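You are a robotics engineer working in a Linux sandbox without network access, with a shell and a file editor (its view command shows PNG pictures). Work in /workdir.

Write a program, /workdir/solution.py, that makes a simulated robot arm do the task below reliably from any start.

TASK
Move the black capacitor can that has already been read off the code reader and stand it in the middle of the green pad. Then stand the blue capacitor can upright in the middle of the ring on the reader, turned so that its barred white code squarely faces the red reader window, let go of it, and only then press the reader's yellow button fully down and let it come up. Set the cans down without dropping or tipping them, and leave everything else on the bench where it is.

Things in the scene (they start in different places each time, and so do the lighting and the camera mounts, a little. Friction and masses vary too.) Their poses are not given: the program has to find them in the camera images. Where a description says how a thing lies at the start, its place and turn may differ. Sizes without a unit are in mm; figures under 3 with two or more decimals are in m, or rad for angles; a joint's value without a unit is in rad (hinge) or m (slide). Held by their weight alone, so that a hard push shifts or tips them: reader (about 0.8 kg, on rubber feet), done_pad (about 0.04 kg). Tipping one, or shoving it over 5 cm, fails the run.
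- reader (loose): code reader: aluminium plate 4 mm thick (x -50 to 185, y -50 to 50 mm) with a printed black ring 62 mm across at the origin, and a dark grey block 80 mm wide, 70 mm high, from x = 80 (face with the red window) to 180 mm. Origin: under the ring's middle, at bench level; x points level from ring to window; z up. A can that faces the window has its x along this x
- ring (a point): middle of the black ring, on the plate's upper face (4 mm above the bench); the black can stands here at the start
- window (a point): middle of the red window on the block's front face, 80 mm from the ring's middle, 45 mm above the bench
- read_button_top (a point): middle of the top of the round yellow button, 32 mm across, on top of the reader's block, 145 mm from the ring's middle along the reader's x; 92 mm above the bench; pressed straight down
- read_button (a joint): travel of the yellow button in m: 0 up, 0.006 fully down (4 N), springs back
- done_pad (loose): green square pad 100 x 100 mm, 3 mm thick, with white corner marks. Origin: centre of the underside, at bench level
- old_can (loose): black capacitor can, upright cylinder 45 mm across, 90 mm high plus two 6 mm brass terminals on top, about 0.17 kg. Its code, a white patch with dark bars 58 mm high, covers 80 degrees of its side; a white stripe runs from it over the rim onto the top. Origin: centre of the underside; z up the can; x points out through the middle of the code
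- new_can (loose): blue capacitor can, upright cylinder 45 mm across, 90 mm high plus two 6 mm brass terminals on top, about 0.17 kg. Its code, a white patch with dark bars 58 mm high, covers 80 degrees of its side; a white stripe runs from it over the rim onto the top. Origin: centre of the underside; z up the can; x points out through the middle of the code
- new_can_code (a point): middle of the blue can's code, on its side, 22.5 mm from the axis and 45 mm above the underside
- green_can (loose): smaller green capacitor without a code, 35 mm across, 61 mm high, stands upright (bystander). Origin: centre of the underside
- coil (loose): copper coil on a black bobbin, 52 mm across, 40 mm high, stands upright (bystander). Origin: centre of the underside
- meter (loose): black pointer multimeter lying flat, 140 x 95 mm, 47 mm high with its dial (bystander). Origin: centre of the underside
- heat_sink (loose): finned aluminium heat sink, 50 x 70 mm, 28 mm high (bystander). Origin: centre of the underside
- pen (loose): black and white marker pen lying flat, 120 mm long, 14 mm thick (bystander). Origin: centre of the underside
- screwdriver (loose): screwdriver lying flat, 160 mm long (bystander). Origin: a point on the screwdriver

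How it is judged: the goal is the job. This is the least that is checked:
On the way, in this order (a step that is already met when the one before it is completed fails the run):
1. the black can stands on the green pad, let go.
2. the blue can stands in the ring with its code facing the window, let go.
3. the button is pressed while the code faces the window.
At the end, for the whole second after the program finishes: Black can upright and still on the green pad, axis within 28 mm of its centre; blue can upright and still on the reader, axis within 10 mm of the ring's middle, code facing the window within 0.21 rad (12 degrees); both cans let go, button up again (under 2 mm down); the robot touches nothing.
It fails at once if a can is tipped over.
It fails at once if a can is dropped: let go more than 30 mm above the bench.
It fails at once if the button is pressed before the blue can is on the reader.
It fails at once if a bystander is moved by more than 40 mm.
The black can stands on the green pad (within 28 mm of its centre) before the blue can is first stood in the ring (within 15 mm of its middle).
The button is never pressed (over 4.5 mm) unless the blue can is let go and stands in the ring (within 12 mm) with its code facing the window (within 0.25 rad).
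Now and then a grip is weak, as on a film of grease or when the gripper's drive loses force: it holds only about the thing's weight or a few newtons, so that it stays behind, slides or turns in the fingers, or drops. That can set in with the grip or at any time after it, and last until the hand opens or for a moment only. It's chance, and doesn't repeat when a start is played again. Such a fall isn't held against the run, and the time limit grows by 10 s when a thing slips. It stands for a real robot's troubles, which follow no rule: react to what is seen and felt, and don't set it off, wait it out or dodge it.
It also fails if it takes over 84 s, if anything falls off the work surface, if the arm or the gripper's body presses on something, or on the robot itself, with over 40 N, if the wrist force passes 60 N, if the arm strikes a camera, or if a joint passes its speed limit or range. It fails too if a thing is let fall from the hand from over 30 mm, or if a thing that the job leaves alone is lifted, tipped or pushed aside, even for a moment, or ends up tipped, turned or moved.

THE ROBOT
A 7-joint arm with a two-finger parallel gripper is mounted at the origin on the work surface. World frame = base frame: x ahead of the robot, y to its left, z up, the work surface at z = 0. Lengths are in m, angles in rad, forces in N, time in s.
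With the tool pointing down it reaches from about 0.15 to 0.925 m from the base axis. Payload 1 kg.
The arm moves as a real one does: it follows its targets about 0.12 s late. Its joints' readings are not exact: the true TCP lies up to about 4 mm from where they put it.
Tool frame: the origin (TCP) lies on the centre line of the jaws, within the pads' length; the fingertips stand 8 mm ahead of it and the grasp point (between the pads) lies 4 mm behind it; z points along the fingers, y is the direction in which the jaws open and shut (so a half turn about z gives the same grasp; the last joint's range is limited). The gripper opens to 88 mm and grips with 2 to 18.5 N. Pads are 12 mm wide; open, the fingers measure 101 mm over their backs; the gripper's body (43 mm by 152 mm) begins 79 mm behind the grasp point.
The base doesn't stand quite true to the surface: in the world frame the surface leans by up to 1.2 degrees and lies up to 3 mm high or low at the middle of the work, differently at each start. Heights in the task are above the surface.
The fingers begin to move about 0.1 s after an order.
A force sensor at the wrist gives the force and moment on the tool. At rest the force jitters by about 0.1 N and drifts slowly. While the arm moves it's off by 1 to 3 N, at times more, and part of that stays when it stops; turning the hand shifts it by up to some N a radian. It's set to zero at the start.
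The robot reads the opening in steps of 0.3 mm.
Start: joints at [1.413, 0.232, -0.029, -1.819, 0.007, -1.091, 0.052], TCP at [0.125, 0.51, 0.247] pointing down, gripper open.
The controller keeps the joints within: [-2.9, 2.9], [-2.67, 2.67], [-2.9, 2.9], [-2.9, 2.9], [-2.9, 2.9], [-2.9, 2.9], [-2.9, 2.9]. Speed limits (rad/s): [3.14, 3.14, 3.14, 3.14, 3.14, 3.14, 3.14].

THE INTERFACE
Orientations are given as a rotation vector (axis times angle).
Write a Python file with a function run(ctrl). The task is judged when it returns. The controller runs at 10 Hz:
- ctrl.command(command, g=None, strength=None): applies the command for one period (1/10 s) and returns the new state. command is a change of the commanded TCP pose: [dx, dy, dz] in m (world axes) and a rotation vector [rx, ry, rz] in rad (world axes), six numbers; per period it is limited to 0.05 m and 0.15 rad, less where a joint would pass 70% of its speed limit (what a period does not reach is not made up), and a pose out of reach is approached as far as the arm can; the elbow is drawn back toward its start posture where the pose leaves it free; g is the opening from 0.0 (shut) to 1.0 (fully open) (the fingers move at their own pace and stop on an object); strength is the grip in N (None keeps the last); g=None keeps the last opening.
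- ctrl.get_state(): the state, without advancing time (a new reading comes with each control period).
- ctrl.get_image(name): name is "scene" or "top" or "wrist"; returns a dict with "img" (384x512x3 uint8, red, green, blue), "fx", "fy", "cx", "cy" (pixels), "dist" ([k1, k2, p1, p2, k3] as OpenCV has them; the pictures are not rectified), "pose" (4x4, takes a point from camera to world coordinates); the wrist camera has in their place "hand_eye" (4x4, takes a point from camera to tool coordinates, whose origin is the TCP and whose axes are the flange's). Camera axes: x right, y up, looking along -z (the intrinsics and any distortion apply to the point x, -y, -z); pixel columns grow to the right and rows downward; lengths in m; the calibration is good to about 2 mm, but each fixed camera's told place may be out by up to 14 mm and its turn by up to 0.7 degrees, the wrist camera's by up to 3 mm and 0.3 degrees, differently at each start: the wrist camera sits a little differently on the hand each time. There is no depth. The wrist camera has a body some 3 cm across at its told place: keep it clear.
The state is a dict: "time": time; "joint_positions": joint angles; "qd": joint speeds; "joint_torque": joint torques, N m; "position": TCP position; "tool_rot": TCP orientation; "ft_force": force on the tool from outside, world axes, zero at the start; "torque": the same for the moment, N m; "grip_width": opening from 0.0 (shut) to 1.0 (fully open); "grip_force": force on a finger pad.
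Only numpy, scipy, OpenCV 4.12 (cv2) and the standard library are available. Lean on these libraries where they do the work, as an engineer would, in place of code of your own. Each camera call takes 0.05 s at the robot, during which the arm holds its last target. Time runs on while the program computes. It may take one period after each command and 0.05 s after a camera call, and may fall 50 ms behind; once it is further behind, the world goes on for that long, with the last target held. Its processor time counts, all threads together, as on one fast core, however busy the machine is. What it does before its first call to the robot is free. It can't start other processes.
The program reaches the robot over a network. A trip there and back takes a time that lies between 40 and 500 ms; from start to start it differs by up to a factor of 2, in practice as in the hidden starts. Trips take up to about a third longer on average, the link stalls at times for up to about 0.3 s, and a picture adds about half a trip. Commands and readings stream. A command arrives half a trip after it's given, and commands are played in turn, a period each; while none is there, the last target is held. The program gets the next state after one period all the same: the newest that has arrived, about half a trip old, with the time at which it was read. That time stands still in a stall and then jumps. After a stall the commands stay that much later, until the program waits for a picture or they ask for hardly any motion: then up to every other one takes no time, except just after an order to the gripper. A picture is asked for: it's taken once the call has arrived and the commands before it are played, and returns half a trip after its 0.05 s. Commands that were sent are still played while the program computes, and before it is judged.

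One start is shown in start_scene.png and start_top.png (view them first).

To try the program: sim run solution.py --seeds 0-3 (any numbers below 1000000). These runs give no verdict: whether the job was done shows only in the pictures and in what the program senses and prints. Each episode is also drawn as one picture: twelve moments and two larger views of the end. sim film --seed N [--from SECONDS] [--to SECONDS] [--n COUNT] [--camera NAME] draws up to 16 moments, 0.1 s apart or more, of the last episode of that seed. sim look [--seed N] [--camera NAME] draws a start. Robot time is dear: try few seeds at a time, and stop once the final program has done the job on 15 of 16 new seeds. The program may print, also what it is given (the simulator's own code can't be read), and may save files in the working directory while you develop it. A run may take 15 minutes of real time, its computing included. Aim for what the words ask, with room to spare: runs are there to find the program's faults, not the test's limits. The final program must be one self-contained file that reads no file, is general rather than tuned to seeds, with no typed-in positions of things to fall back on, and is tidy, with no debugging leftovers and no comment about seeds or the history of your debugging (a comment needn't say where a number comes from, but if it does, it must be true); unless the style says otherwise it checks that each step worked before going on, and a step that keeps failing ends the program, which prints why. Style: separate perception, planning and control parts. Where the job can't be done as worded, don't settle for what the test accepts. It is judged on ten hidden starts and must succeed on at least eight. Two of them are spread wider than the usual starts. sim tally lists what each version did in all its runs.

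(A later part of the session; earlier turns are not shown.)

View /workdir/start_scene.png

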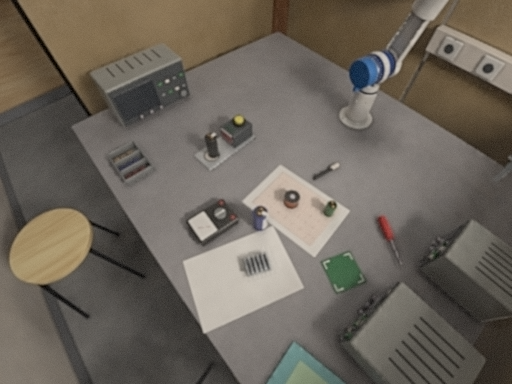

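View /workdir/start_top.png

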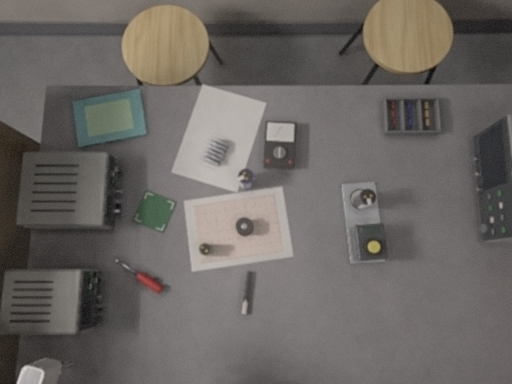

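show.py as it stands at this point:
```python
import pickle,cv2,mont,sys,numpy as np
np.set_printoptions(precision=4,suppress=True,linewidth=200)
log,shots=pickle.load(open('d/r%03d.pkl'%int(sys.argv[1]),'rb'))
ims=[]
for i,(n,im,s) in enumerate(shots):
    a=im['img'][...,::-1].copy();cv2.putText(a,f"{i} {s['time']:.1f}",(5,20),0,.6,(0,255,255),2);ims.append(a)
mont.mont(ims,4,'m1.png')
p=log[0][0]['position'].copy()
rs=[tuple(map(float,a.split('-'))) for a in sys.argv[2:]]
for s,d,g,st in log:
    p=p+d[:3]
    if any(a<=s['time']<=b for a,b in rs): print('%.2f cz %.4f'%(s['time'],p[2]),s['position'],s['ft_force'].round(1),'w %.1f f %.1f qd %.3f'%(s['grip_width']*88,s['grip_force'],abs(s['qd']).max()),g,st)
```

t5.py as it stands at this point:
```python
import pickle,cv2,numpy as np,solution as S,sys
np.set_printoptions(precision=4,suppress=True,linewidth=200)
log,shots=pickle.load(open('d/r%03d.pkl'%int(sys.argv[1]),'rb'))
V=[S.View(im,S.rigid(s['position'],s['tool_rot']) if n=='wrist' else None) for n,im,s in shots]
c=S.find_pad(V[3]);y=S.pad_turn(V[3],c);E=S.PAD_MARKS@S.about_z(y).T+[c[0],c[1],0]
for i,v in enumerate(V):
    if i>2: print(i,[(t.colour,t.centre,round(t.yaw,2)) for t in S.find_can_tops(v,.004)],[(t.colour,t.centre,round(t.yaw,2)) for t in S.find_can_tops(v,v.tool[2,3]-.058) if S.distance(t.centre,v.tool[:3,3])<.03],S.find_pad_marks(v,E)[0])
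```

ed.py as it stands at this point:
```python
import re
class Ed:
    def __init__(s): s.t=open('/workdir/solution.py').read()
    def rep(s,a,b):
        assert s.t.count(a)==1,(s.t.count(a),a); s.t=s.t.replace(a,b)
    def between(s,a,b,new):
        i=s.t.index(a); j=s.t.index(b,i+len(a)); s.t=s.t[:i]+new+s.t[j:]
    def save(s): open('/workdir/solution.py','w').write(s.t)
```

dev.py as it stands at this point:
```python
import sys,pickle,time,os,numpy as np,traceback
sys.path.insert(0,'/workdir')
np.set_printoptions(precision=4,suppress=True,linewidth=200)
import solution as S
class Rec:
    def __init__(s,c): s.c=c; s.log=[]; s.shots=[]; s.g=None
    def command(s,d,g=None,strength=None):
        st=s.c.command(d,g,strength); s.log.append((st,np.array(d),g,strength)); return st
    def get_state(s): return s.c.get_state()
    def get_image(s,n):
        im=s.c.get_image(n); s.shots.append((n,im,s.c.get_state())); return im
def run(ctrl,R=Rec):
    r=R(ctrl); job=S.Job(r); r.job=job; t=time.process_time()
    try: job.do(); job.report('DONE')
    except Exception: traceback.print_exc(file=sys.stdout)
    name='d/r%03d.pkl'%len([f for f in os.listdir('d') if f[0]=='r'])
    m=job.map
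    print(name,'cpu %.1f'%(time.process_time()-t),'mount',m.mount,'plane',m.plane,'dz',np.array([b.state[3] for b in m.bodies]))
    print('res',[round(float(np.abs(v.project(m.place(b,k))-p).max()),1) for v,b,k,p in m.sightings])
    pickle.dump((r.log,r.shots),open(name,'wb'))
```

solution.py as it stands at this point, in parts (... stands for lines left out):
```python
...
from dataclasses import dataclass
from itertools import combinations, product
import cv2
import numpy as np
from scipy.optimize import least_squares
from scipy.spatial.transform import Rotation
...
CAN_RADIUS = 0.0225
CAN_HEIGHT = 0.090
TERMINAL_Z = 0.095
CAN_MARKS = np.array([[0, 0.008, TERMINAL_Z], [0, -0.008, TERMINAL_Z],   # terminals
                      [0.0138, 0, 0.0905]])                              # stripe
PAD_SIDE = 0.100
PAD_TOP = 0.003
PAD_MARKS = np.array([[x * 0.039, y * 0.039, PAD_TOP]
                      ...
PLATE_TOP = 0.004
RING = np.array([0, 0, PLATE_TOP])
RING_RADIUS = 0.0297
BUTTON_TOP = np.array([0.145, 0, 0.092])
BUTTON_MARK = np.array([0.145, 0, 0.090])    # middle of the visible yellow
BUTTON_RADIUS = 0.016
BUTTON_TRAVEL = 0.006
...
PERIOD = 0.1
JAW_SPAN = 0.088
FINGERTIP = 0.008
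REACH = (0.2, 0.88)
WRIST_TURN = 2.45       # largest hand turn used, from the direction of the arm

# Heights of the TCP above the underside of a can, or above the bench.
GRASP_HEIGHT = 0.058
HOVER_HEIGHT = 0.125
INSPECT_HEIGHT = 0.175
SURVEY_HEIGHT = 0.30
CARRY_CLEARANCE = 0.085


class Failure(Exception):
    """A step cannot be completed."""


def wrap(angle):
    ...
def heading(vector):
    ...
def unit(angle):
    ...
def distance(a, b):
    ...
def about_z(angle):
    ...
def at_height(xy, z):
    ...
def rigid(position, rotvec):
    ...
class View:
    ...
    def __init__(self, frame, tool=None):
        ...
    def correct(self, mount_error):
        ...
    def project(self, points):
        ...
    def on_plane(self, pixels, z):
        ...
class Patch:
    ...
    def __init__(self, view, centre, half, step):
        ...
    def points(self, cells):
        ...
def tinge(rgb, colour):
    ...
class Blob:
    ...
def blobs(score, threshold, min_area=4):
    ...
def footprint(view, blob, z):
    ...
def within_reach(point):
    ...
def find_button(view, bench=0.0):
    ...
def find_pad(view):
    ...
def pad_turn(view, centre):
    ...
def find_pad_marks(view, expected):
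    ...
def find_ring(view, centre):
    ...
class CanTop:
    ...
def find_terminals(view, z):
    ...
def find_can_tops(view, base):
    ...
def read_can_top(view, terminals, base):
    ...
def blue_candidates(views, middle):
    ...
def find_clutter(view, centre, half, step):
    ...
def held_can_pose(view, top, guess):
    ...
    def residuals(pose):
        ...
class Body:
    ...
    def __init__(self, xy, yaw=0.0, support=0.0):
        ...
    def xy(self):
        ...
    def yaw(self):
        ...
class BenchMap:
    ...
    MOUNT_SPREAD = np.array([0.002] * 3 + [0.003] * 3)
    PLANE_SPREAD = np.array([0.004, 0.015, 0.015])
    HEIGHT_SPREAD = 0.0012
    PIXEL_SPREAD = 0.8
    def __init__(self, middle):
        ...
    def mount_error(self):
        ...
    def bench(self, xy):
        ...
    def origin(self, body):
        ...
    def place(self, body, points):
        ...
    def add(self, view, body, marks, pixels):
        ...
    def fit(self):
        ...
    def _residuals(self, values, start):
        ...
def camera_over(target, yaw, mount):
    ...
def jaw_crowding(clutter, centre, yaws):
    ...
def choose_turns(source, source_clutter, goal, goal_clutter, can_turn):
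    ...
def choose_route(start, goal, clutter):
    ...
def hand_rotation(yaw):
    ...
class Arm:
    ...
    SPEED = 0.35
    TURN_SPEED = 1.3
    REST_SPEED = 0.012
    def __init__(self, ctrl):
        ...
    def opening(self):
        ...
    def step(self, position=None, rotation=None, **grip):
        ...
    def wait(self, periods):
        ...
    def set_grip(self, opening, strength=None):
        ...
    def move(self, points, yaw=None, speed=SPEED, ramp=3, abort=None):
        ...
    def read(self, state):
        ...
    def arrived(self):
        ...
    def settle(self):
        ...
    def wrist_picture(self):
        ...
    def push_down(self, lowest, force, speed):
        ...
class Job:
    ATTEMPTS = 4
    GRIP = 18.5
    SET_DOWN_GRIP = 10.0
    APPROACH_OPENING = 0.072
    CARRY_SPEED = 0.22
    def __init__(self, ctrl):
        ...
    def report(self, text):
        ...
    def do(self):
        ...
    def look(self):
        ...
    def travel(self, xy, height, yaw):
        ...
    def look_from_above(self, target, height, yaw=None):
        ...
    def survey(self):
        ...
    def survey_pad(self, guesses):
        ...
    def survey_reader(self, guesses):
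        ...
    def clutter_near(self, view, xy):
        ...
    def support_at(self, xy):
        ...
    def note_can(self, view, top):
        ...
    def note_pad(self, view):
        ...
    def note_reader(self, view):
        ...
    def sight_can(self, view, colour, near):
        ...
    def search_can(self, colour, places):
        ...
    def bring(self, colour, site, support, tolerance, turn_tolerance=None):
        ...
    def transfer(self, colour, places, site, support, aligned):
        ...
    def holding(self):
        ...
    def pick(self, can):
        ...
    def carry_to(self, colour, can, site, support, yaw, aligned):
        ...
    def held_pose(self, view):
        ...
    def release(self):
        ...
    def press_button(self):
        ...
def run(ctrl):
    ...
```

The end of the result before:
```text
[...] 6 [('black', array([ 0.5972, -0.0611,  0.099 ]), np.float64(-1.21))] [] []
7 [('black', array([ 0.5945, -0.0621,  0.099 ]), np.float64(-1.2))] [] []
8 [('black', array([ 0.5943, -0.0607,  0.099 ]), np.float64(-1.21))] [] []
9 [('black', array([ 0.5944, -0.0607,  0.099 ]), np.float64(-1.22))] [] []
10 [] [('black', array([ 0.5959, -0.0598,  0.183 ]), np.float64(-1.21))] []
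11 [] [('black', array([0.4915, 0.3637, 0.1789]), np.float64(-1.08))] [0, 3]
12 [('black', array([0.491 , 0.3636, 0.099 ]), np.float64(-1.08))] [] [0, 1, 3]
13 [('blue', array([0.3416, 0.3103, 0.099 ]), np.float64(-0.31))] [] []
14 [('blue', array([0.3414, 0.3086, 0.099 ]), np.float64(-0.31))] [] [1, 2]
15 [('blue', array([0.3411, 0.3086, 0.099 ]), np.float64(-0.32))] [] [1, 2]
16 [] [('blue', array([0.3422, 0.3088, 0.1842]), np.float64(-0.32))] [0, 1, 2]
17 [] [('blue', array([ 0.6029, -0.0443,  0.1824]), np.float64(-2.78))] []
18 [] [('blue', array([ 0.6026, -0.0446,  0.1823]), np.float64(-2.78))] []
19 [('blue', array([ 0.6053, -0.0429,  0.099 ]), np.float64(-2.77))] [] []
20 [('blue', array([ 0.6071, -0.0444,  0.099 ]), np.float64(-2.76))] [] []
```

```bash
cd /workdir; sim run dev.py --seeds 22-25
```

```text
seed 22: ran (38.49 s, 0.42 s of it while the program computed)
  peaks (forces smoothed over 0.04 s; joint_speed as a share of its limit): {'wrist_N': 12.31, 'joint_speed': 0.45}
  printed:
     11.7 s  in hand [-0.0014 -0.0009 -0.0599 -0.9442]
     14.8 s  in hand [-0.0011 -0.0003 -0.0601 -0.9402]
     17.1 s  touched 0.0012853826521190131
     18.7 s  black can stands 1.1 mm from its goal
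     25.3 s  in hand [ 0.0017  0.     -0.0557  2.4451]
     27.6 s  in hand [ 0.0032  0.0004 -0.0542  2.4422]
     29.7 s  touched 0.0022389421461623885
     31.4 s  blue can stands 1.6 mm from its goal, turned by -0.9 deg
     37.1 s  button pressed to its stop, 4.7 mm down
     37.1 s  DONE
    d/r003.pkl cpu 1.1 mount [-0.0003 -0.0012 -0.0007 -0.0062  0.0003 -0.0044] plane [-0.0013 -0.0022 -0.0134] dz [-0.0001 -0.0004  0.0003 -0.0001 -0.      0.0002]
    res [1.3, 1.6, 0.7, 0.7, 1.7, 0.7, 1.0, 1.2, 0.8, 0.2, 0.7, 1.1, 1.1, 0.8, 2.3]
seed 23: ran (37.66 s, 0.57 s of it while the program computed)
  peaks (forces smoothed over 0.04 s; joint_speed as a share of its limit): {'wrist_N': 11.63, 'joint_speed': 0.39}
  printed:
     11.4 s  in hand [-0.0024 -0.0004 -0.0611  0.0441]
     14.6 s  in hand [-0.0018  0.0001 -0.0604  0.0407]
     16.6 s  touched 0.002049121829927579
     18.1 s  black can stands 1.2 mm from its goal
     23.6 s  in hand [ 0.0015  0.0008 -0.0556  2.6032]
     26.2 s  in hand [ 0.0018  0.0009 -0.0551  2.6061]
     28.2 s  touched 0.001449845163376845
     29.7 s  blue can stands 0.9 mm from its goal, turned by -1.2 deg
     36.3 s  button pressed to its stop, 8.4 mm down
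     36.3 s  DONE
    d/r002.pkl cpu 1.2 mount [-0.0008 -0.0013  0.0005 -0.0026 -0.0009 -0.0046] plane [ 0.0037  0.0006 -0.0191] dz [-0.0005 -0.0004  0.0002 -0.0002  0.0009  0.0004]
    res [1.1, 1.0, 0.8, 1.1, 1.3, 1.6, 1.1, 0.8, 1.8, 0.8, 0.8, 1.3, 1.1, 2.5, 1.1, 2.5]
seed 24: ran (30.61 s, 0.16 s of it while the program computed)
  peaks (forces smoothed over 0.04 s; joint_speed as a share of its limit): {'wrist_N': 6.42, 'joint_speed': 0.39}
  printed:
     11.4 s  in hand [-0.0009 -0.0015 -0.0596  1.5217]
     15.2 s  in hand [-0.0004 -0.0006 -0.0594  1.5115]
     16.9 s  touched 0.003894597184930418
     18.4 s  black can stands 1.6 mm from its goal
    Traceback (most recent call last):
      File "/workdir/dev.py", line 14, in run
        try: job.do(); job.report('DONE')
             ~~~~~~^^
      File "/workdir/solution.py", line 615, in do
        self.bring("blue", self.reader, PLATE_TOP, tolerance=0.006, turn_tolerance=0.1)
        ~~~~~~~~~~^^^^^^^^^^^^^^^^^^^^^^^^^^^^^^^^^^^^^^^^^^^^^^^^^^^^^^^^^^^^^^^^^^^^^
      File "/workdir/solution.py", line 744, in bring
        can = self.transfer(colour, places, site, support, turn_tolerance is not None)
      File "/workdir/solution.py", line 762, in transfer
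        can, view = self.search_can(colour, places)
                    ~~~~~~~~~~~~~~~^^^^^^^^^^^^^^^^
      File "/workdir/solution.py", line 733, in search_can
        raise Failure(f"the {colour} can is not to be seen standing anywhere")
    solution.Failure: the blue can is not to be seen standing anywhere
    d/r001.pkl cpu 0.7 mount [ 0.0023  0.0004 -0.0004 -0.0111  0.001  -0.0019] plane [-0.0017 -0.0029  0.0082] dz [-0.0001 -0.0003  0.0002  0.0001]
    res [1.1, 0.8, 0.5, 0.5, 0.4, 1.4, 0.4, 0.2, 0.6, 0.4]
seed 25: ran (39.08 s, 0.63 s of it while the program computed)
  peaks (forces smoothed over 0.04 s; joint_speed as a share of its limit): {'wrist_N': 16.7, 'joint_speed': 0.44}
  printed:
     11.2 s  in hand [ 0.0001 -0.0005 -0.0581 -1.9402]
     14.8 s  in hand [ 0.001   0.0002 -0.0573 -1.9068]
     16.5 s  touched 0.00466467752959486
     17.9 s  black can stands 2.4 mm from its goal
     24.1 s  in hand [ 0.0015 -0.0007 -0.0561 -1.439 ]
     27.8 s  in hand [ 0.0001 -0.0012 -0.0576 -1.4813]
     30.3 s  touched -0.0017372398265116523
     31.8 s  blue can stands 2.5 mm from its goal, turned by 0.0 deg
     37.6 s  button pressed to its stop, 4.8 mm down
     37.6 s  DONE
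    d/r004.pkl cpu 1.3 mount [ 0.0019 -0.0014 -0.0001 -0.0045  0.0029 -0.0044] plane [ 0.0011 -0.0006 -0.0136] dz [-0.0001 -0.0002  0.0005  0.0002 -0.0002 -0.    ]
    res [1.6, 2.6, 0.5, 0.6, 0.3, 1.3, 0.6, 0.8, 2.0, 0.4, 0.4, 0.4, 0.9, 0.5, 0.6, 0.6]
seed 22 drawn, picture: /workdir/pics/film_7_22.png
seed 23 drawn, picture: /workdir/pics/film_7_23.png
seed 24 drawn, picture: /workdir/pics/film_7_24.png
seed 25 drawn, picture: /workdir/pics/film_7_25.png
4 run
```

```bash
cd /workdir; python3 show.py 1; python3 t5.py 1; wc -l solution.py
```

View /workdir/m1.png

```text
3 [] [] [0, 1, 2, 3]
4 [('black', array([ 0.4948, -0.2467,  0.099 ]), np.float64(1.43))] [] []
5 [('black', array([ 0.4909, -0.2421,  0.099 ]), np.float64(1.45))] [] []
6 [('black', array([ 0.4951, -0.2422,  0.099 ]), np.float64(1.45))] [] []
7 [] [('black', array([ 0.4943, -0.2439,  0.1773]), np.float64(1.43))] []
8 [] [('black', array([0.4942, 0.3131, 0.1785]), np.float64(1.64))] [0, 1, 3]
9 [('black', array([0.4913, 0.3123, 0.099 ]), np.float64(1.64))] [] [0, 1, 3]
10 [] [] [2]
11 [('black', array([0.4957, 0.3186, 0.099 ]), np.float64(1.82)), ('black', array([0.4963, 0.3149, 0.099 ]), np.float64(1.37))] [] [2, 3]
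12 [] [] []
13 [] [] []
14 [] [] []
15 [] [] [2]
877 solution.py
```

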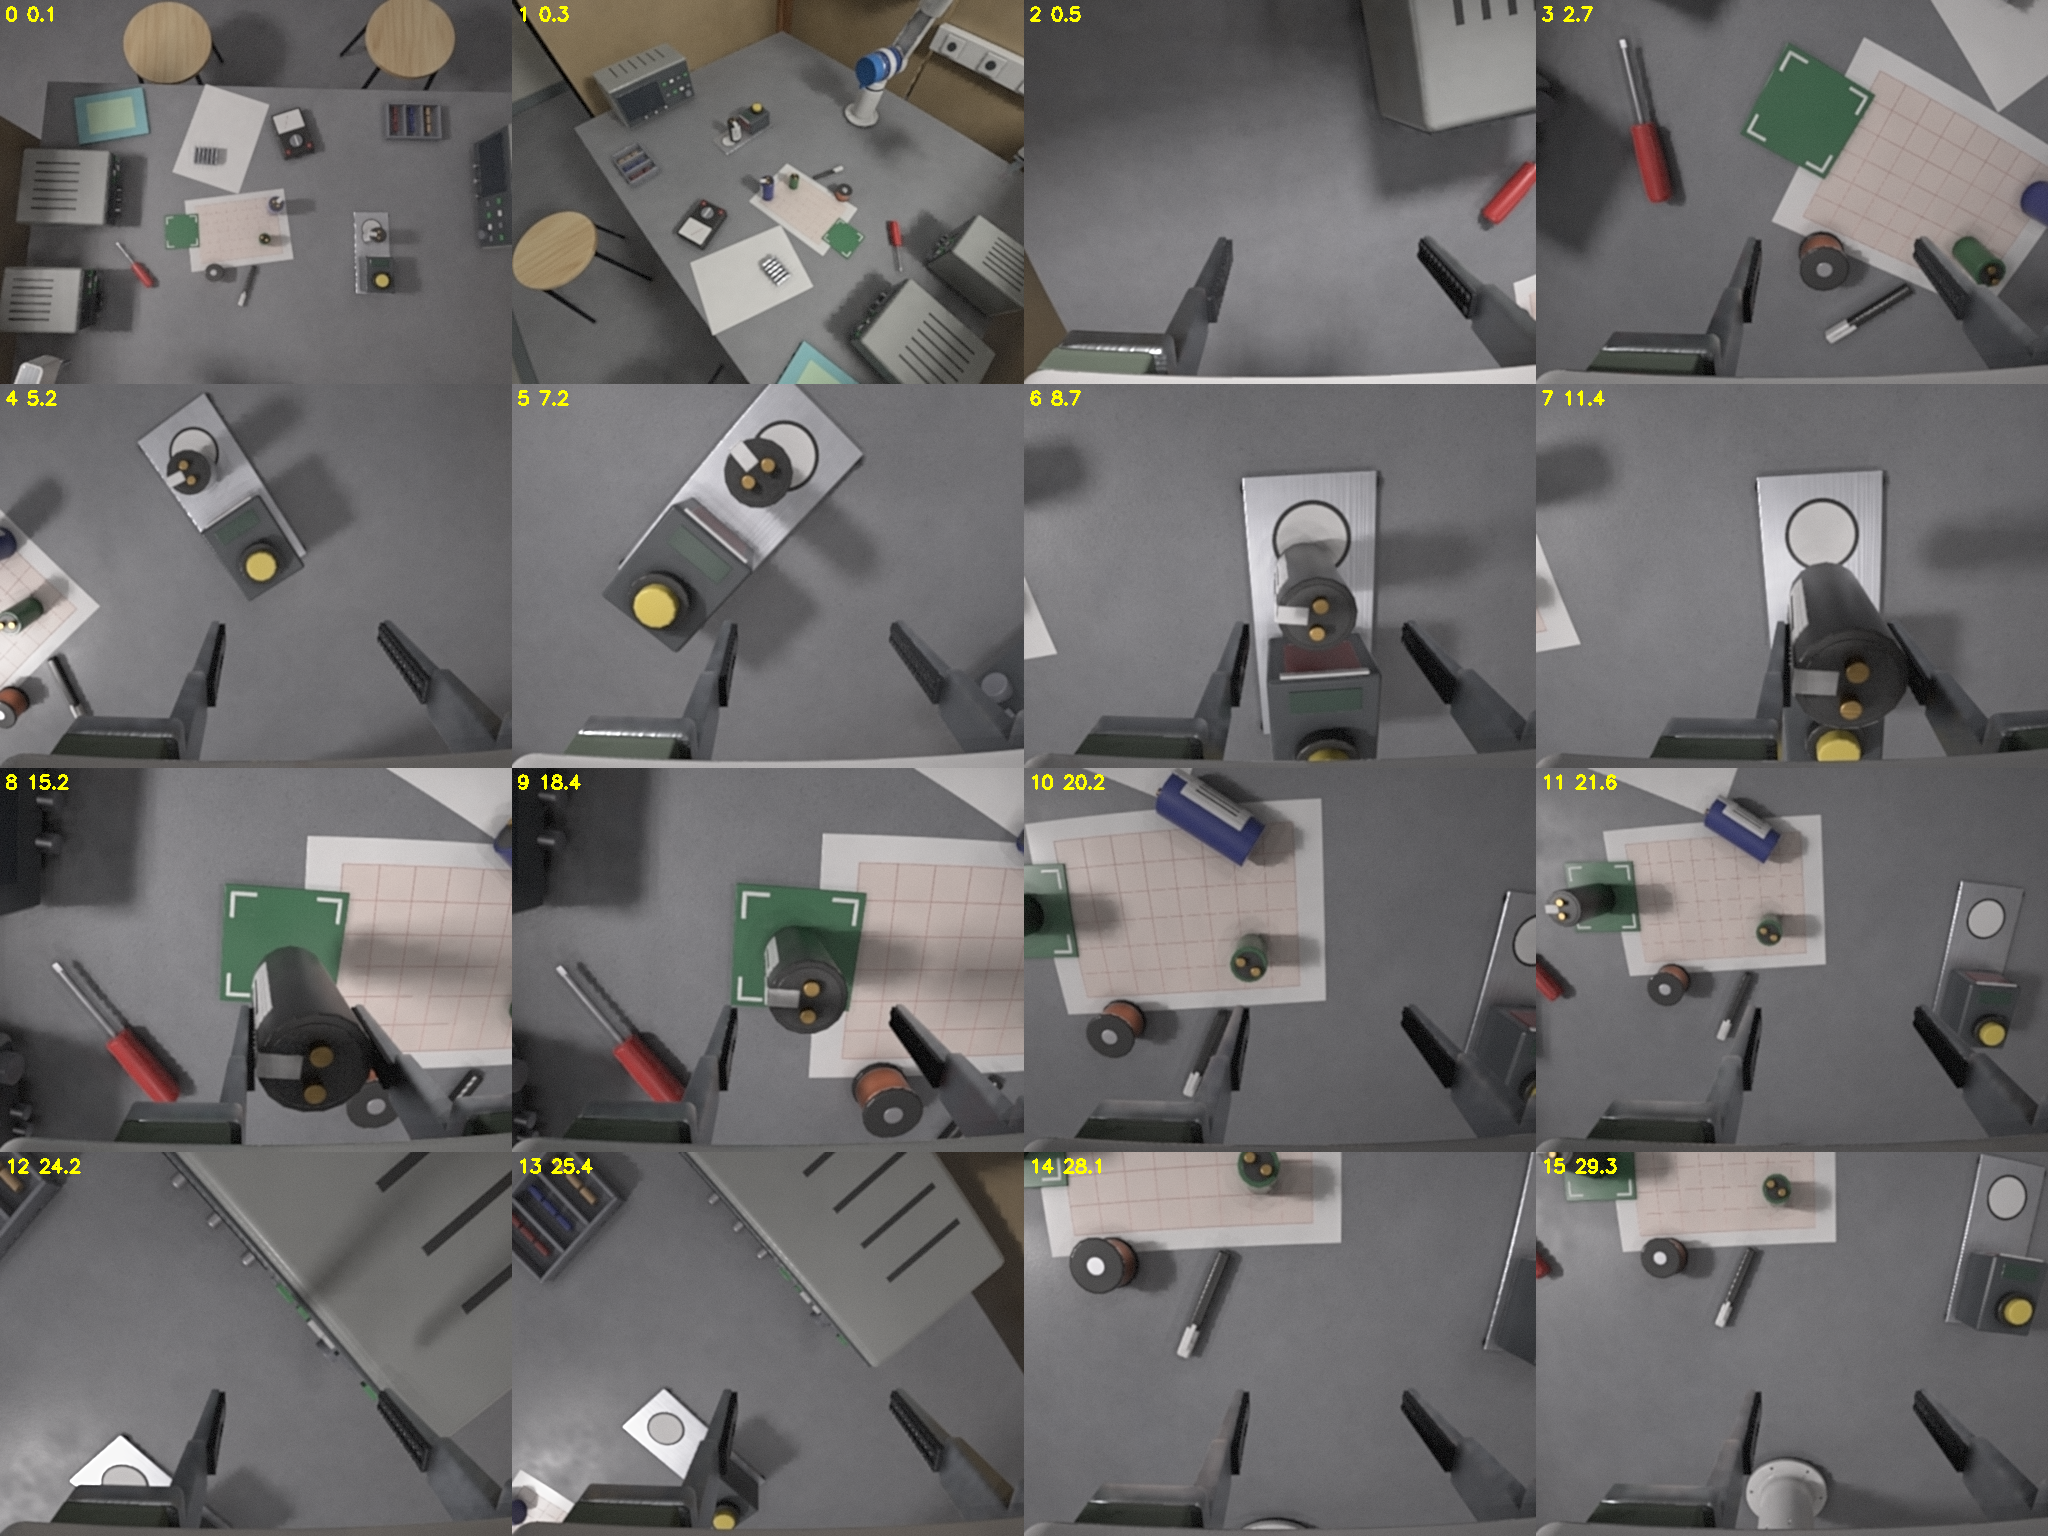

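```bash
cd /workdir; python3 - <<'E'
from ed import Ed
e=Ed()
e.rep("CARRY_CLEARANCE = 0.085","CARRY_CLEARANCE = 0.112")
e.save()
s=open('dev.py').read()
s=s.replace("name='d/r%03d.pkl'%len([f for f in os.listdir('d') if f[0]=='r'])","""n=0
    while True:
        name='d/r%03d.pkl'%n; n+=1
        try: os.close(os.open(name,os.O_CREAT|os.O_EXCL,0o644)); break
        except FileExistsError: pass
    pickle.dump(([(v.matrix,v.dist,v.tool,v.mount,job.map.bodies.index(b),k,p) for v,b,k,p in job.map.sightings],[(b.state,b.support) for b in job.map.bodies],job.map.middle),open(name.replace('/r','/s'),'wb'))""")
open('dev.py','w').write(s)
E
cat > drop.py <<'E'
import sys; sys.path.insert(0,'/workdir')
import dev, solution as S, numpy as np
class R(dev.Rec):
    n=0; left=3
    def command(s,d,g=None,strength=None):
        st=s.c.get_state()
        if st['grip_force']>15 and .45<st['grip_width']<.56 and np.hypot(d[0],d[1])>.015 and s.left:
            s.n+=1
            if s.n==2: g=.6; s.left-=1; print('inject',st['time'],st['position'])
        elif st['grip_force']<1:
            if s.n>=2: g=0. if g is None else g
            s.n=0
        return super().command(d,g,strength)
def run(ctrl): dev.run(ctrl,R)
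E
sim run drop.py --seeds 24-25
```

```text
seed 24: ran (17.23 s, 0.1 s of it while the program computed)
  peaks (forces smoothed over 0.04 s; joint_speed as a share of its limit): {'wrist_N': 1.77, 'joint_speed': 0.39}
  printed:
     11.6 s  in hand [-0.0008 -0.0015 -0.0594  1.5231]
    inject 12.0333 [ 0.4934 -0.2401  0.1677]
     12.3 s  the can slipped out
    Traceback (most recent call last):
      File "/workdir/dev.py", line 14, in run
        try: job.do(); job.report('DONE')
             ~~~~~~^^
      File "/workdir/solution.py", line 614, in do
        self.bring("black", self.pad, PAD_TOP, tolerance=0.012)
        ~~~~~~~~~~^^^^^^^^^^^^^^^^^^^^^^^^^^^^^^^^^^^^^^^^^^^^^
      File "/workdir/solution.py", line 744, in bring
        can = self.transfer(colour, places, site, support, turn_tolerance is not None)
      File "/workdir/solution.py", line 762, in transfer
        can, view = self.search_can(colour, places)
                    ~~~~~~~~~~~~~~~^^^^^^^^^^^^^^^^
      File "/workdir/solution.py", line 733, in search_can
        raise Failure(f"the {colour} can is not to be seen standing anywhere")
    solution.Failure: the black can is not to be seen standing anywhere
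    d/r005.pkl cpu 0.4 mount [ 0.0032  0.0018 -0.0001 -0.0048  0.0003 -0.0042] plane [-0.0022 -0.0032  0.0023] dz [-0.0001 -0.0002  0.0001]
    res [0.3, 0.9, 0.7, 0.6, 0.2, 1.5, 0.4, 0.0]
seed 25: ran (16.72 s, 0.17 s of it while the program computed)
  peaks (forces smoothed over 0.04 s; joint_speed as a share of its limit): {'wrist_N': 2.46, 'joint_speed': 0.44}
  printed:
     11.3 s  in hand [ 0.0004 -0.0006 -0.0572 -1.9375]
    inject 11.7917 [ 0.5075 -0.1228  0.1761]
     12.1 s  the can slipped out
    Traceback (most recent call last):
      File "/workdir/dev.py", line 14, in run
        try: job.do(); job.report('DONE')
             ~~~~~~^^
      File "/workdir/solution.py", line 614, in do
        self.bring("black", self.pad, PAD_TOP, tolerance=0.012)
        ~~~~~~~~~~^^^^^^^^^^^^^^^^^^^^^^^^^^^^^^^^^^^^^^^^^^^^^
      File "/workdir/solution.py", line 744, in bring
        can = self.transfer(colour, places, site, support, turn_tolerance is not None)
      File "/workdir/solution.py", line 762, in transfer
        can, view = self.search_can(colour, places)
                    ~~~~~~~~~~~~~~~^^^^^^^^^^^^^^^^
      File "/workdir/solution.py", line 733, in search_can
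        raise Failure(f"the {colour} can is not to be seen standing anywhere")
    solution.Failure: the black can is not to be seen standing anywhere
    d/r006.pkl cpu 0.4 mount [ 0.0026 -0.0011 -0.0003 -0.003   0.0009 -0.0045] plane [ 0.     -0.0028 -0.019 ] dz [-0.0002 -0.0002  0.0005]
    res [1.1, 2.2, 0.5, 0.6, 0.2, 1.3, 0.8, 0.3]
seed 24 drawn, picture: /workdir/pics/film_9_24.png
seed 25 drawn, picture: /workdir/pics/film_9_25.png
2 run
```

```bash
cd /workdir; python3 - <<'E'
import pickle,mont
ims=[]
for r in(5,6):
    log,shots=pickle.load(open('d/r%03d.pkl'%r,'rb')); ims+=[s[1]['img'][...,::-1] for s in shots[-3:]]
mont.mont(ims,3,'m1.png')
E
sim film --seed 24 --from 12 --to 13.1 --n 12 --camera wrist
```

View /workdir/m1.png

```text
picture: /workdir/pics/part_1_24.png
```

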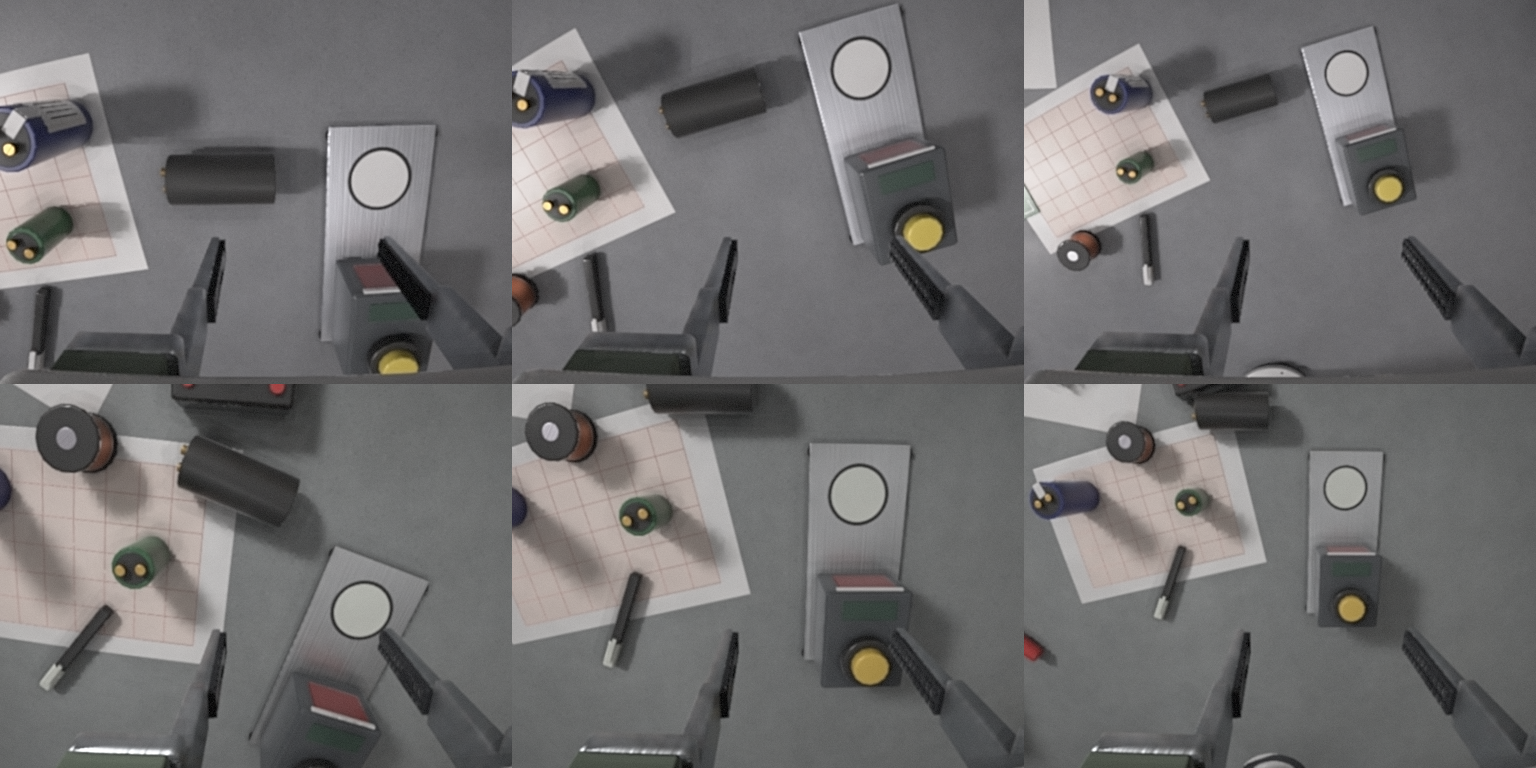

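```bash
cd /workdir; cat > kin.py <<'E'
import pickle,numpy as np,glob
from scipy.spatial.transform import Rotation as Ro
from scipy.optimize import least_squares
np.set_printoptions(precision=3,suppress=True,linewidth=200)
AX=np.array([[0,0,1],[0,1,0],[0,0,1],[0,-1,0],[0,0,1],[0,1,0],[0,0,1]],float)
def fk(q,off,ax,R0,full=False):
    q=np.atleast_2d(q);R=Ro.identity(len(q));p=np.zeros((len(q),3));J=[]
    for i in range(7):
        p=p+R.apply(off[i]);J.append((p,R.apply(ax[i])));R=R*Ro.from_rotvec(q[:,i:i+1]*ax[i])
    p=p+R.apply(off[7]);R=R*R0
    return (p,R,J) if full else (p,R)
if __name__=='__main__':
    st=[s[0] for f in glob.glob('d/r00[0-4].pkl') for s in pickle.load(open(f,'rb'))[0][::6]]
    Q=np.array([s['joint_positions'] for s in st]);P=np.array([s['position'] for s in st]);R=Ro.from_rotvec([s['tool_rot'] for s in st])
    import itertools;best=None
    for sg in itertools.product((1,-1),repeat=6):
        ax=np.abs(AX)*np.r_[1,sg][:,None];d=fk(Q,np.zeros((8,3)),ax,Ro.identity())[1].inv()*R;e=(d*d.mean().inv()).magnitude().mean()
        if best is None or e<best[0]: best=(e,ax,d.mean())
    print(best[0],best[1],best[2].as_rotvec())
    def mk(x):
        o=np.zeros((8,3));o[1,2]=x[0];o[3,2]=x[1];o[5,2]=x[2];o[7,2]=x[3];o[3,0]=x[4];o[4,0]=x[5];o[7,0]=x[6];o[1,0]=x[7];o[5,0]=x[8];o[6,0]=x[9];return o
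    r=least_squares(lambda x:(fk(Q,mk(x),best[1],best[2])[0]-P).ravel(),np.zeros(10));print(r.x,np.abs(r.fun).max())
    pickle.dump((mk(r.x),best[1],best[2]),open('d/kin.pkl','wb'))
E
python3 kin.py
```

```text
3.695445120022927e-16 [[ 0.  0.  1.]
 [ 0.  1.  0.]
 [ 0.  0.  1.]
 [-0. -1. -0.]
 [ 0.  0.  1.]
 [-0. -1. -0.]
 [ 0.  0.  1.]] [0.    0.    3.142]
[ 0.507  0.541  0.453  0.592 -0.009  0.063  0.004 -0.072 -0.079 -0.064] 0.04996925445566914
```

```bash
cd /workdir; cat > k2.py <<'E'
from kin import *
_,ax,R0=pickle.load(open('d/kin.pkl','rb'))
st=[s[0] for f in glob.glob('d/r00[0-4].pkl') for s in pickle.load(open(f,'rb'))[0][::3]]
Q=np.array([s['joint_positions'] for s in st]);P=np.array([s['position'] for s in st])
print(Q.min(0),Q.max(0))
idx=[(1,0),(1,1),(1,2),(2,0),(3,0),(3,1),(3,2),(4,0),(5,0),(5,1),(5,2),(6,0),(7,0),(7,1),(7,2),(2,1),(4,1),(6,1),(0,0),(0,1)]
A=[]
for i in idx:
    o=np.zeros((8,3));o[i]=1;A.append(fk(Q,o,ax,R0)[0].ravel())
A=np.array(A).T;x=np.linalg.lstsq(A,P.ravel(),rcond=1e-8)[0];o=np.zeros((8,3))
for i,v in zip(idx,x):o[i]=v
print(o,np.abs(A@x-P.ravel()).max());pickle.dump((o,ax,R0),open('d/kin.pkl','wb'))
E
python3 k2.py
```

```text
[-0.71  -0.204 -0.598 -2.254 -0.107 -1.53  -1.351] [ 1.414  0.715  0.19  -0.986  0.319 -0.622  1.499]
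[[-0.    -0.     0.   ]
 [ 0.     0.032  0.23 ]
 [-0.     0.032  0.   ]
 [ 0.    -0.03   0.521]
 [ 0.    -0.03   0.   ]
 [-0.    -0.018  0.459]
 [ 0.    -0.018  0.   ]
 [-0.     0.     0.279]] 8.881784197001252e-16
```

```bash
cd /workdir; cat > k3.py <<'E'
from kin import *
o,ax,R0=pickle.load(open('d/kin.pkl','rb'))
q0=np.array([1.413,.232,-.029,-1.819,.007,-1.091,.052])
def rot(y,p): return Ro.from_euler('z',y)*Ro.from_rotvec([np.pi,0,0])*Ro.from_rotvec([0,p,0])
def go(q,a,b,n):
    mx=0
    for u in np.linspace(0,1,n+1)[1:]:
        t=a+(b-a)*u;qs=q.copy()
        for k in range(3):
            p,R,J=fk(q,o,ax,R0,True);Jm=np.array([np.r_[np.cross(w[0],p[0]-c[0]),w[0]] for c,w in J]).T
            e=np.r_[t[:3]-p[0],(rot(*t[3:])*R.inv()).as_rotvec()[0]]
            Ji=Jm.T@np.linalg.inv(Jm@Jm.T+1e-4*np.eye(6));q=q+Ji@e+(k==0)*.03*(np.eye(7)-Ji@Jm)@(q0-q)
        mx=max(mx,abs(q-qs).max()/.1)
    return q,mx,np.linalg.norm(e)
print(rot(0,.5).apply([0,0,1]))
for r in(.35,.55,.72):
    a=np.array([.125,.51,.247,1.33,0]);b=np.array([r,0,.15,0,0]);qa,_,_=go(q0,a,b,25)
    for h in(0,.8,1.6,2.4,-1.6,-2.4):
        c=np.array([r,0,.12,h,0]);qb,_,_=go(qa,b,c,15);out=[]
        for p in(.6,.95,-.6,-.95):
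            q,mx,e=go(qb,c,np.array([r,0,.04,h,p]),12);out.append('p%+.2f v%.1f q5 %+.1f q6 %+.2f q7 %+.1f e%.0f'%(p,mx,*q[4:],e*1e3))
        print(r,h,' | '.join(out))
E
python3 k3.py
```

```text
[ 0.479 -0.    -0.878]
0.35 0 p+0.60 v2.4 q5 +0.3 q6 +0.51 q7 -0.1 e0 | p+0.95 v3.3 q5 +0.2 q6 +1.56 q7 +0.1 e0 | p-0.60 v0.4 q5 +0.3 q6 -1.15 q7 -0.2 e0 | p-0.95 v0.7 q5 +0.2 q6 -1.47 q7 -0.2 e0
0.35 0.8 p+0.60 v2.0 q5 +1.5 q6 -0.63 q7 -2.6 e0 | p+0.95 v2.7 q5 +1.6 q6 -1.13 q7 -3.1 e0 | p-0.60 v0.4 q5 -0.1 q6 -0.97 q7 -0.5 e0 | p-0.95 v0.6 q5 -0.1 q6 -1.24 q7 -0.4 e0
0.35 1.6 p+0.60 v1.1 q5 +0.8 q6 -0.89 q7 -2.7 e0 | p+0.95 v1.6 q5 +0.9 q6 -1.19 q7 -2.9 e0 | p-0.60 v0.9 q5 -0.4 q6 -0.60 q7 -0.7 e0 | p-0.95 v1.4 q5 -0.5 q6 -0.80 q7 -0.5 e0
0.35 2.4 p+0.60 v0.8 q5 +0.4 q6 -1.08 q7 -2.9 e0 | p+0.95 v1.2 q5 +0.4 q6 -1.38 q7 -2.9 e0 | p-0.60 v1.6 q5 -0.6 q6 +0.19 q7 -1.1 e0 | p-0.95 v4.2 q5 -0.5 q6 +0.35 q7 -0.8 e0
0.35 -1.6 p+0.60 v0.6 q5 +0.4 q6 -0.63 q7 +1.6 e0 | p+0.95 v0.8 q5 +0.4 q6 -0.76 q7 +1.8 e0 | p-0.60 v0.9 q5 +1.0 q6 -1.02 q7 +0.3 e0 | p-0.95 v1.3 q5 +1.1 q6 -1.33 q7 +0.1 e0
0.35 -2.4 p+0.60 v0.5 q5 +0.5 q6 -1.09 q7 +2.1 e0 | p+0.95 v0.7 q5 +0.4 q6 -1.32 q7 +2.2 e0 | p-0.60 v1.6 q5 +1.6 q6 -0.81 q7 +0.5 e0 | p-0.95 v2.3 q5 +1.7 q6 -1.30 q7 -0.0 e0
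0.55 0 p+0.60 v1.4 q5 +0.5 q6 +0.22 q7 -0.4 e0 | p+0.95 v2.3 q5 +0.2 q6 +0.88 q7 -0.2 e0 | p-0.60 v0.5 q5 +0.2 q6 -1.43 q7 -0.1 e0 | p-0.95 v0.8 q5 +0.2 q6 -1.80 q7 -0.1 e0
0.55 0.8 p+0.60 v1.5 q5 +1.1 q6 -0.41 q7 -2.0 e0 | p+0.95 v2.2 q5 +1.6 q6 -0.71 q7 -2.8 e0 | p-0.60 v0.4 q5 -0.1 q6 -1.21 q7 -0.6 e0 | p-0.95 v0.6 q5 -0.2 q6 -1.52 q7 -0.5 e0
0.55 1.6 p+0.60 v0.6 q5 +0.6 q6 -0.92 q7 -2.3 e0 | p+0.95 v0.9 q5 +0.8 q6 -1.14 q7 -2.5 e0 | p-0.60 v0.6 q5 -0.4 q6 -0.77 q7 -0.9 e0 | p-0.95 v0.9 q5 -0.6 q6 -0.94 q7 -0.7 e0
0.55 2.4 p+0.60 v0.4 q5 +0.2 q6 -1.26 q7 -2.6 e0 | p+0.95 v0.6 q5 +0.3 q6 -1.58 q7 -2.6 e0 | p-0.60 v1.1 q5 -0.7 q6 -0.07 q7 -1.4 e0 | p-0.95 v1.7 q5 -0.5 q6 +0.22 q7 -1.1 e0
0.55 -1.6 p+0.60 v0.4 q5 +0.4 q6 -0.81 q7 +1.6 e0 | p+0.95 v0.7 q5 +0.3 q6 -0.89 q7 +1.7 e0 | p-0.60 v0.5 q5 +1.0 q6 -1.13 q7 +0.6 e0 | p-0.95 v0.8 q5 +1.1 q6 -1.38 q7 +0.5 e0
0.55 -2.4 p+0.60 v0.3 q5 +0.5 q6 -1.32 q7 +2.1 e0 | p+0.95 v0.5 q5 +0.3 q6 -1.56 q7 +2.2 e0 | p-0.60 v1.1 q5 +1.5 q6 -0.77 q7 +0.9 e0 | p-0.95 v1.5 q5 +1.8 q6 -1.10 q7 +0.4 e0
0.72 0 p+0.60 v1.0 q5 +0.4 q6 -0.03 q7 -0.4 e0 | p+0.95 v1.6 q5 +0.3 q6 +0.59 q7 -0.3 e0 | p-0.60 v0.6 q5 +0.2 q6 -1.74 q7 -0.0 e0 | p-0.95 v1.1 q5 +0.1 q6 -2.22 q7 +0.0 e0
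0.72 0.8 p+0.60 v0.9 q5 +0.7 q6 -0.46 q7 -1.5 e0 | p+0.95 v1.6 q5 +1.1 q6 -0.35 q7 -2.2 e0 | p-0.60 v0.4 q5 -0.2 q6 -1.49 q7 -0.6 e0 | p-0.95 v0.7 q5 -0.3 q6 -1.84 q7 -0.6 e0
0.72 1.6 p+0.60 v0.4 q5 +0.4 q6 -1.05 q7 -2.0 e0 | p+0.95 v0.6 q5 +0.6 q6 -1.21 q7 -2.1 e0 | p-0.60 v0.4 q5 -0.4 q6 -0.98 q7 -1.1 e0 | p-0.95 v0.6 q5 -0.6 q6 -1.12 q7 -0.9 e0
0.72 2.4 p+0.60 v0.4 q5 +0.1 q6 -1.53 q7 -2.4 e0 | p+0.95 v0.7 q5 +0.2 q6 -1.88 q7 -2.4 e0 | p-0.60 v0.9 q5 -0.7 q6 -0.32 q7 -1.5 e0 | p-0.95 v1.5 q5 -0.7 q6 +0.01 q7 -1.0 e0
0.72 -1.6 p+0.60 v0.3 q5 +0.3 q6 -1.00 q7 +1.6 e0 | p+0.95 v0.5 q5 +0.1 q6 -1.08 q7 +1.8 e0 | p-0.60 v0.4 q5 +0.9 q6 -1.22 q7 +0.9 e0 | p-0.95 v0.6 q5 +1.0 q6 -1.41 q7 +0.8 e0
0.72 -2.4 p+0.60 v0.4 q5 +0.4 q6 -1.56 q7 +2.3 e0 | p+0.95 v0.6 q5 +0.2 q6 -1.87 q7 +2.3 e0 | p-0.60 v0.9 q5 +1.3 q6 -0.75 q7 +1.3 e0 | p-0.95 v1.4 q5 +1.7 q6 -0.90 q7 +0.7 e0
```

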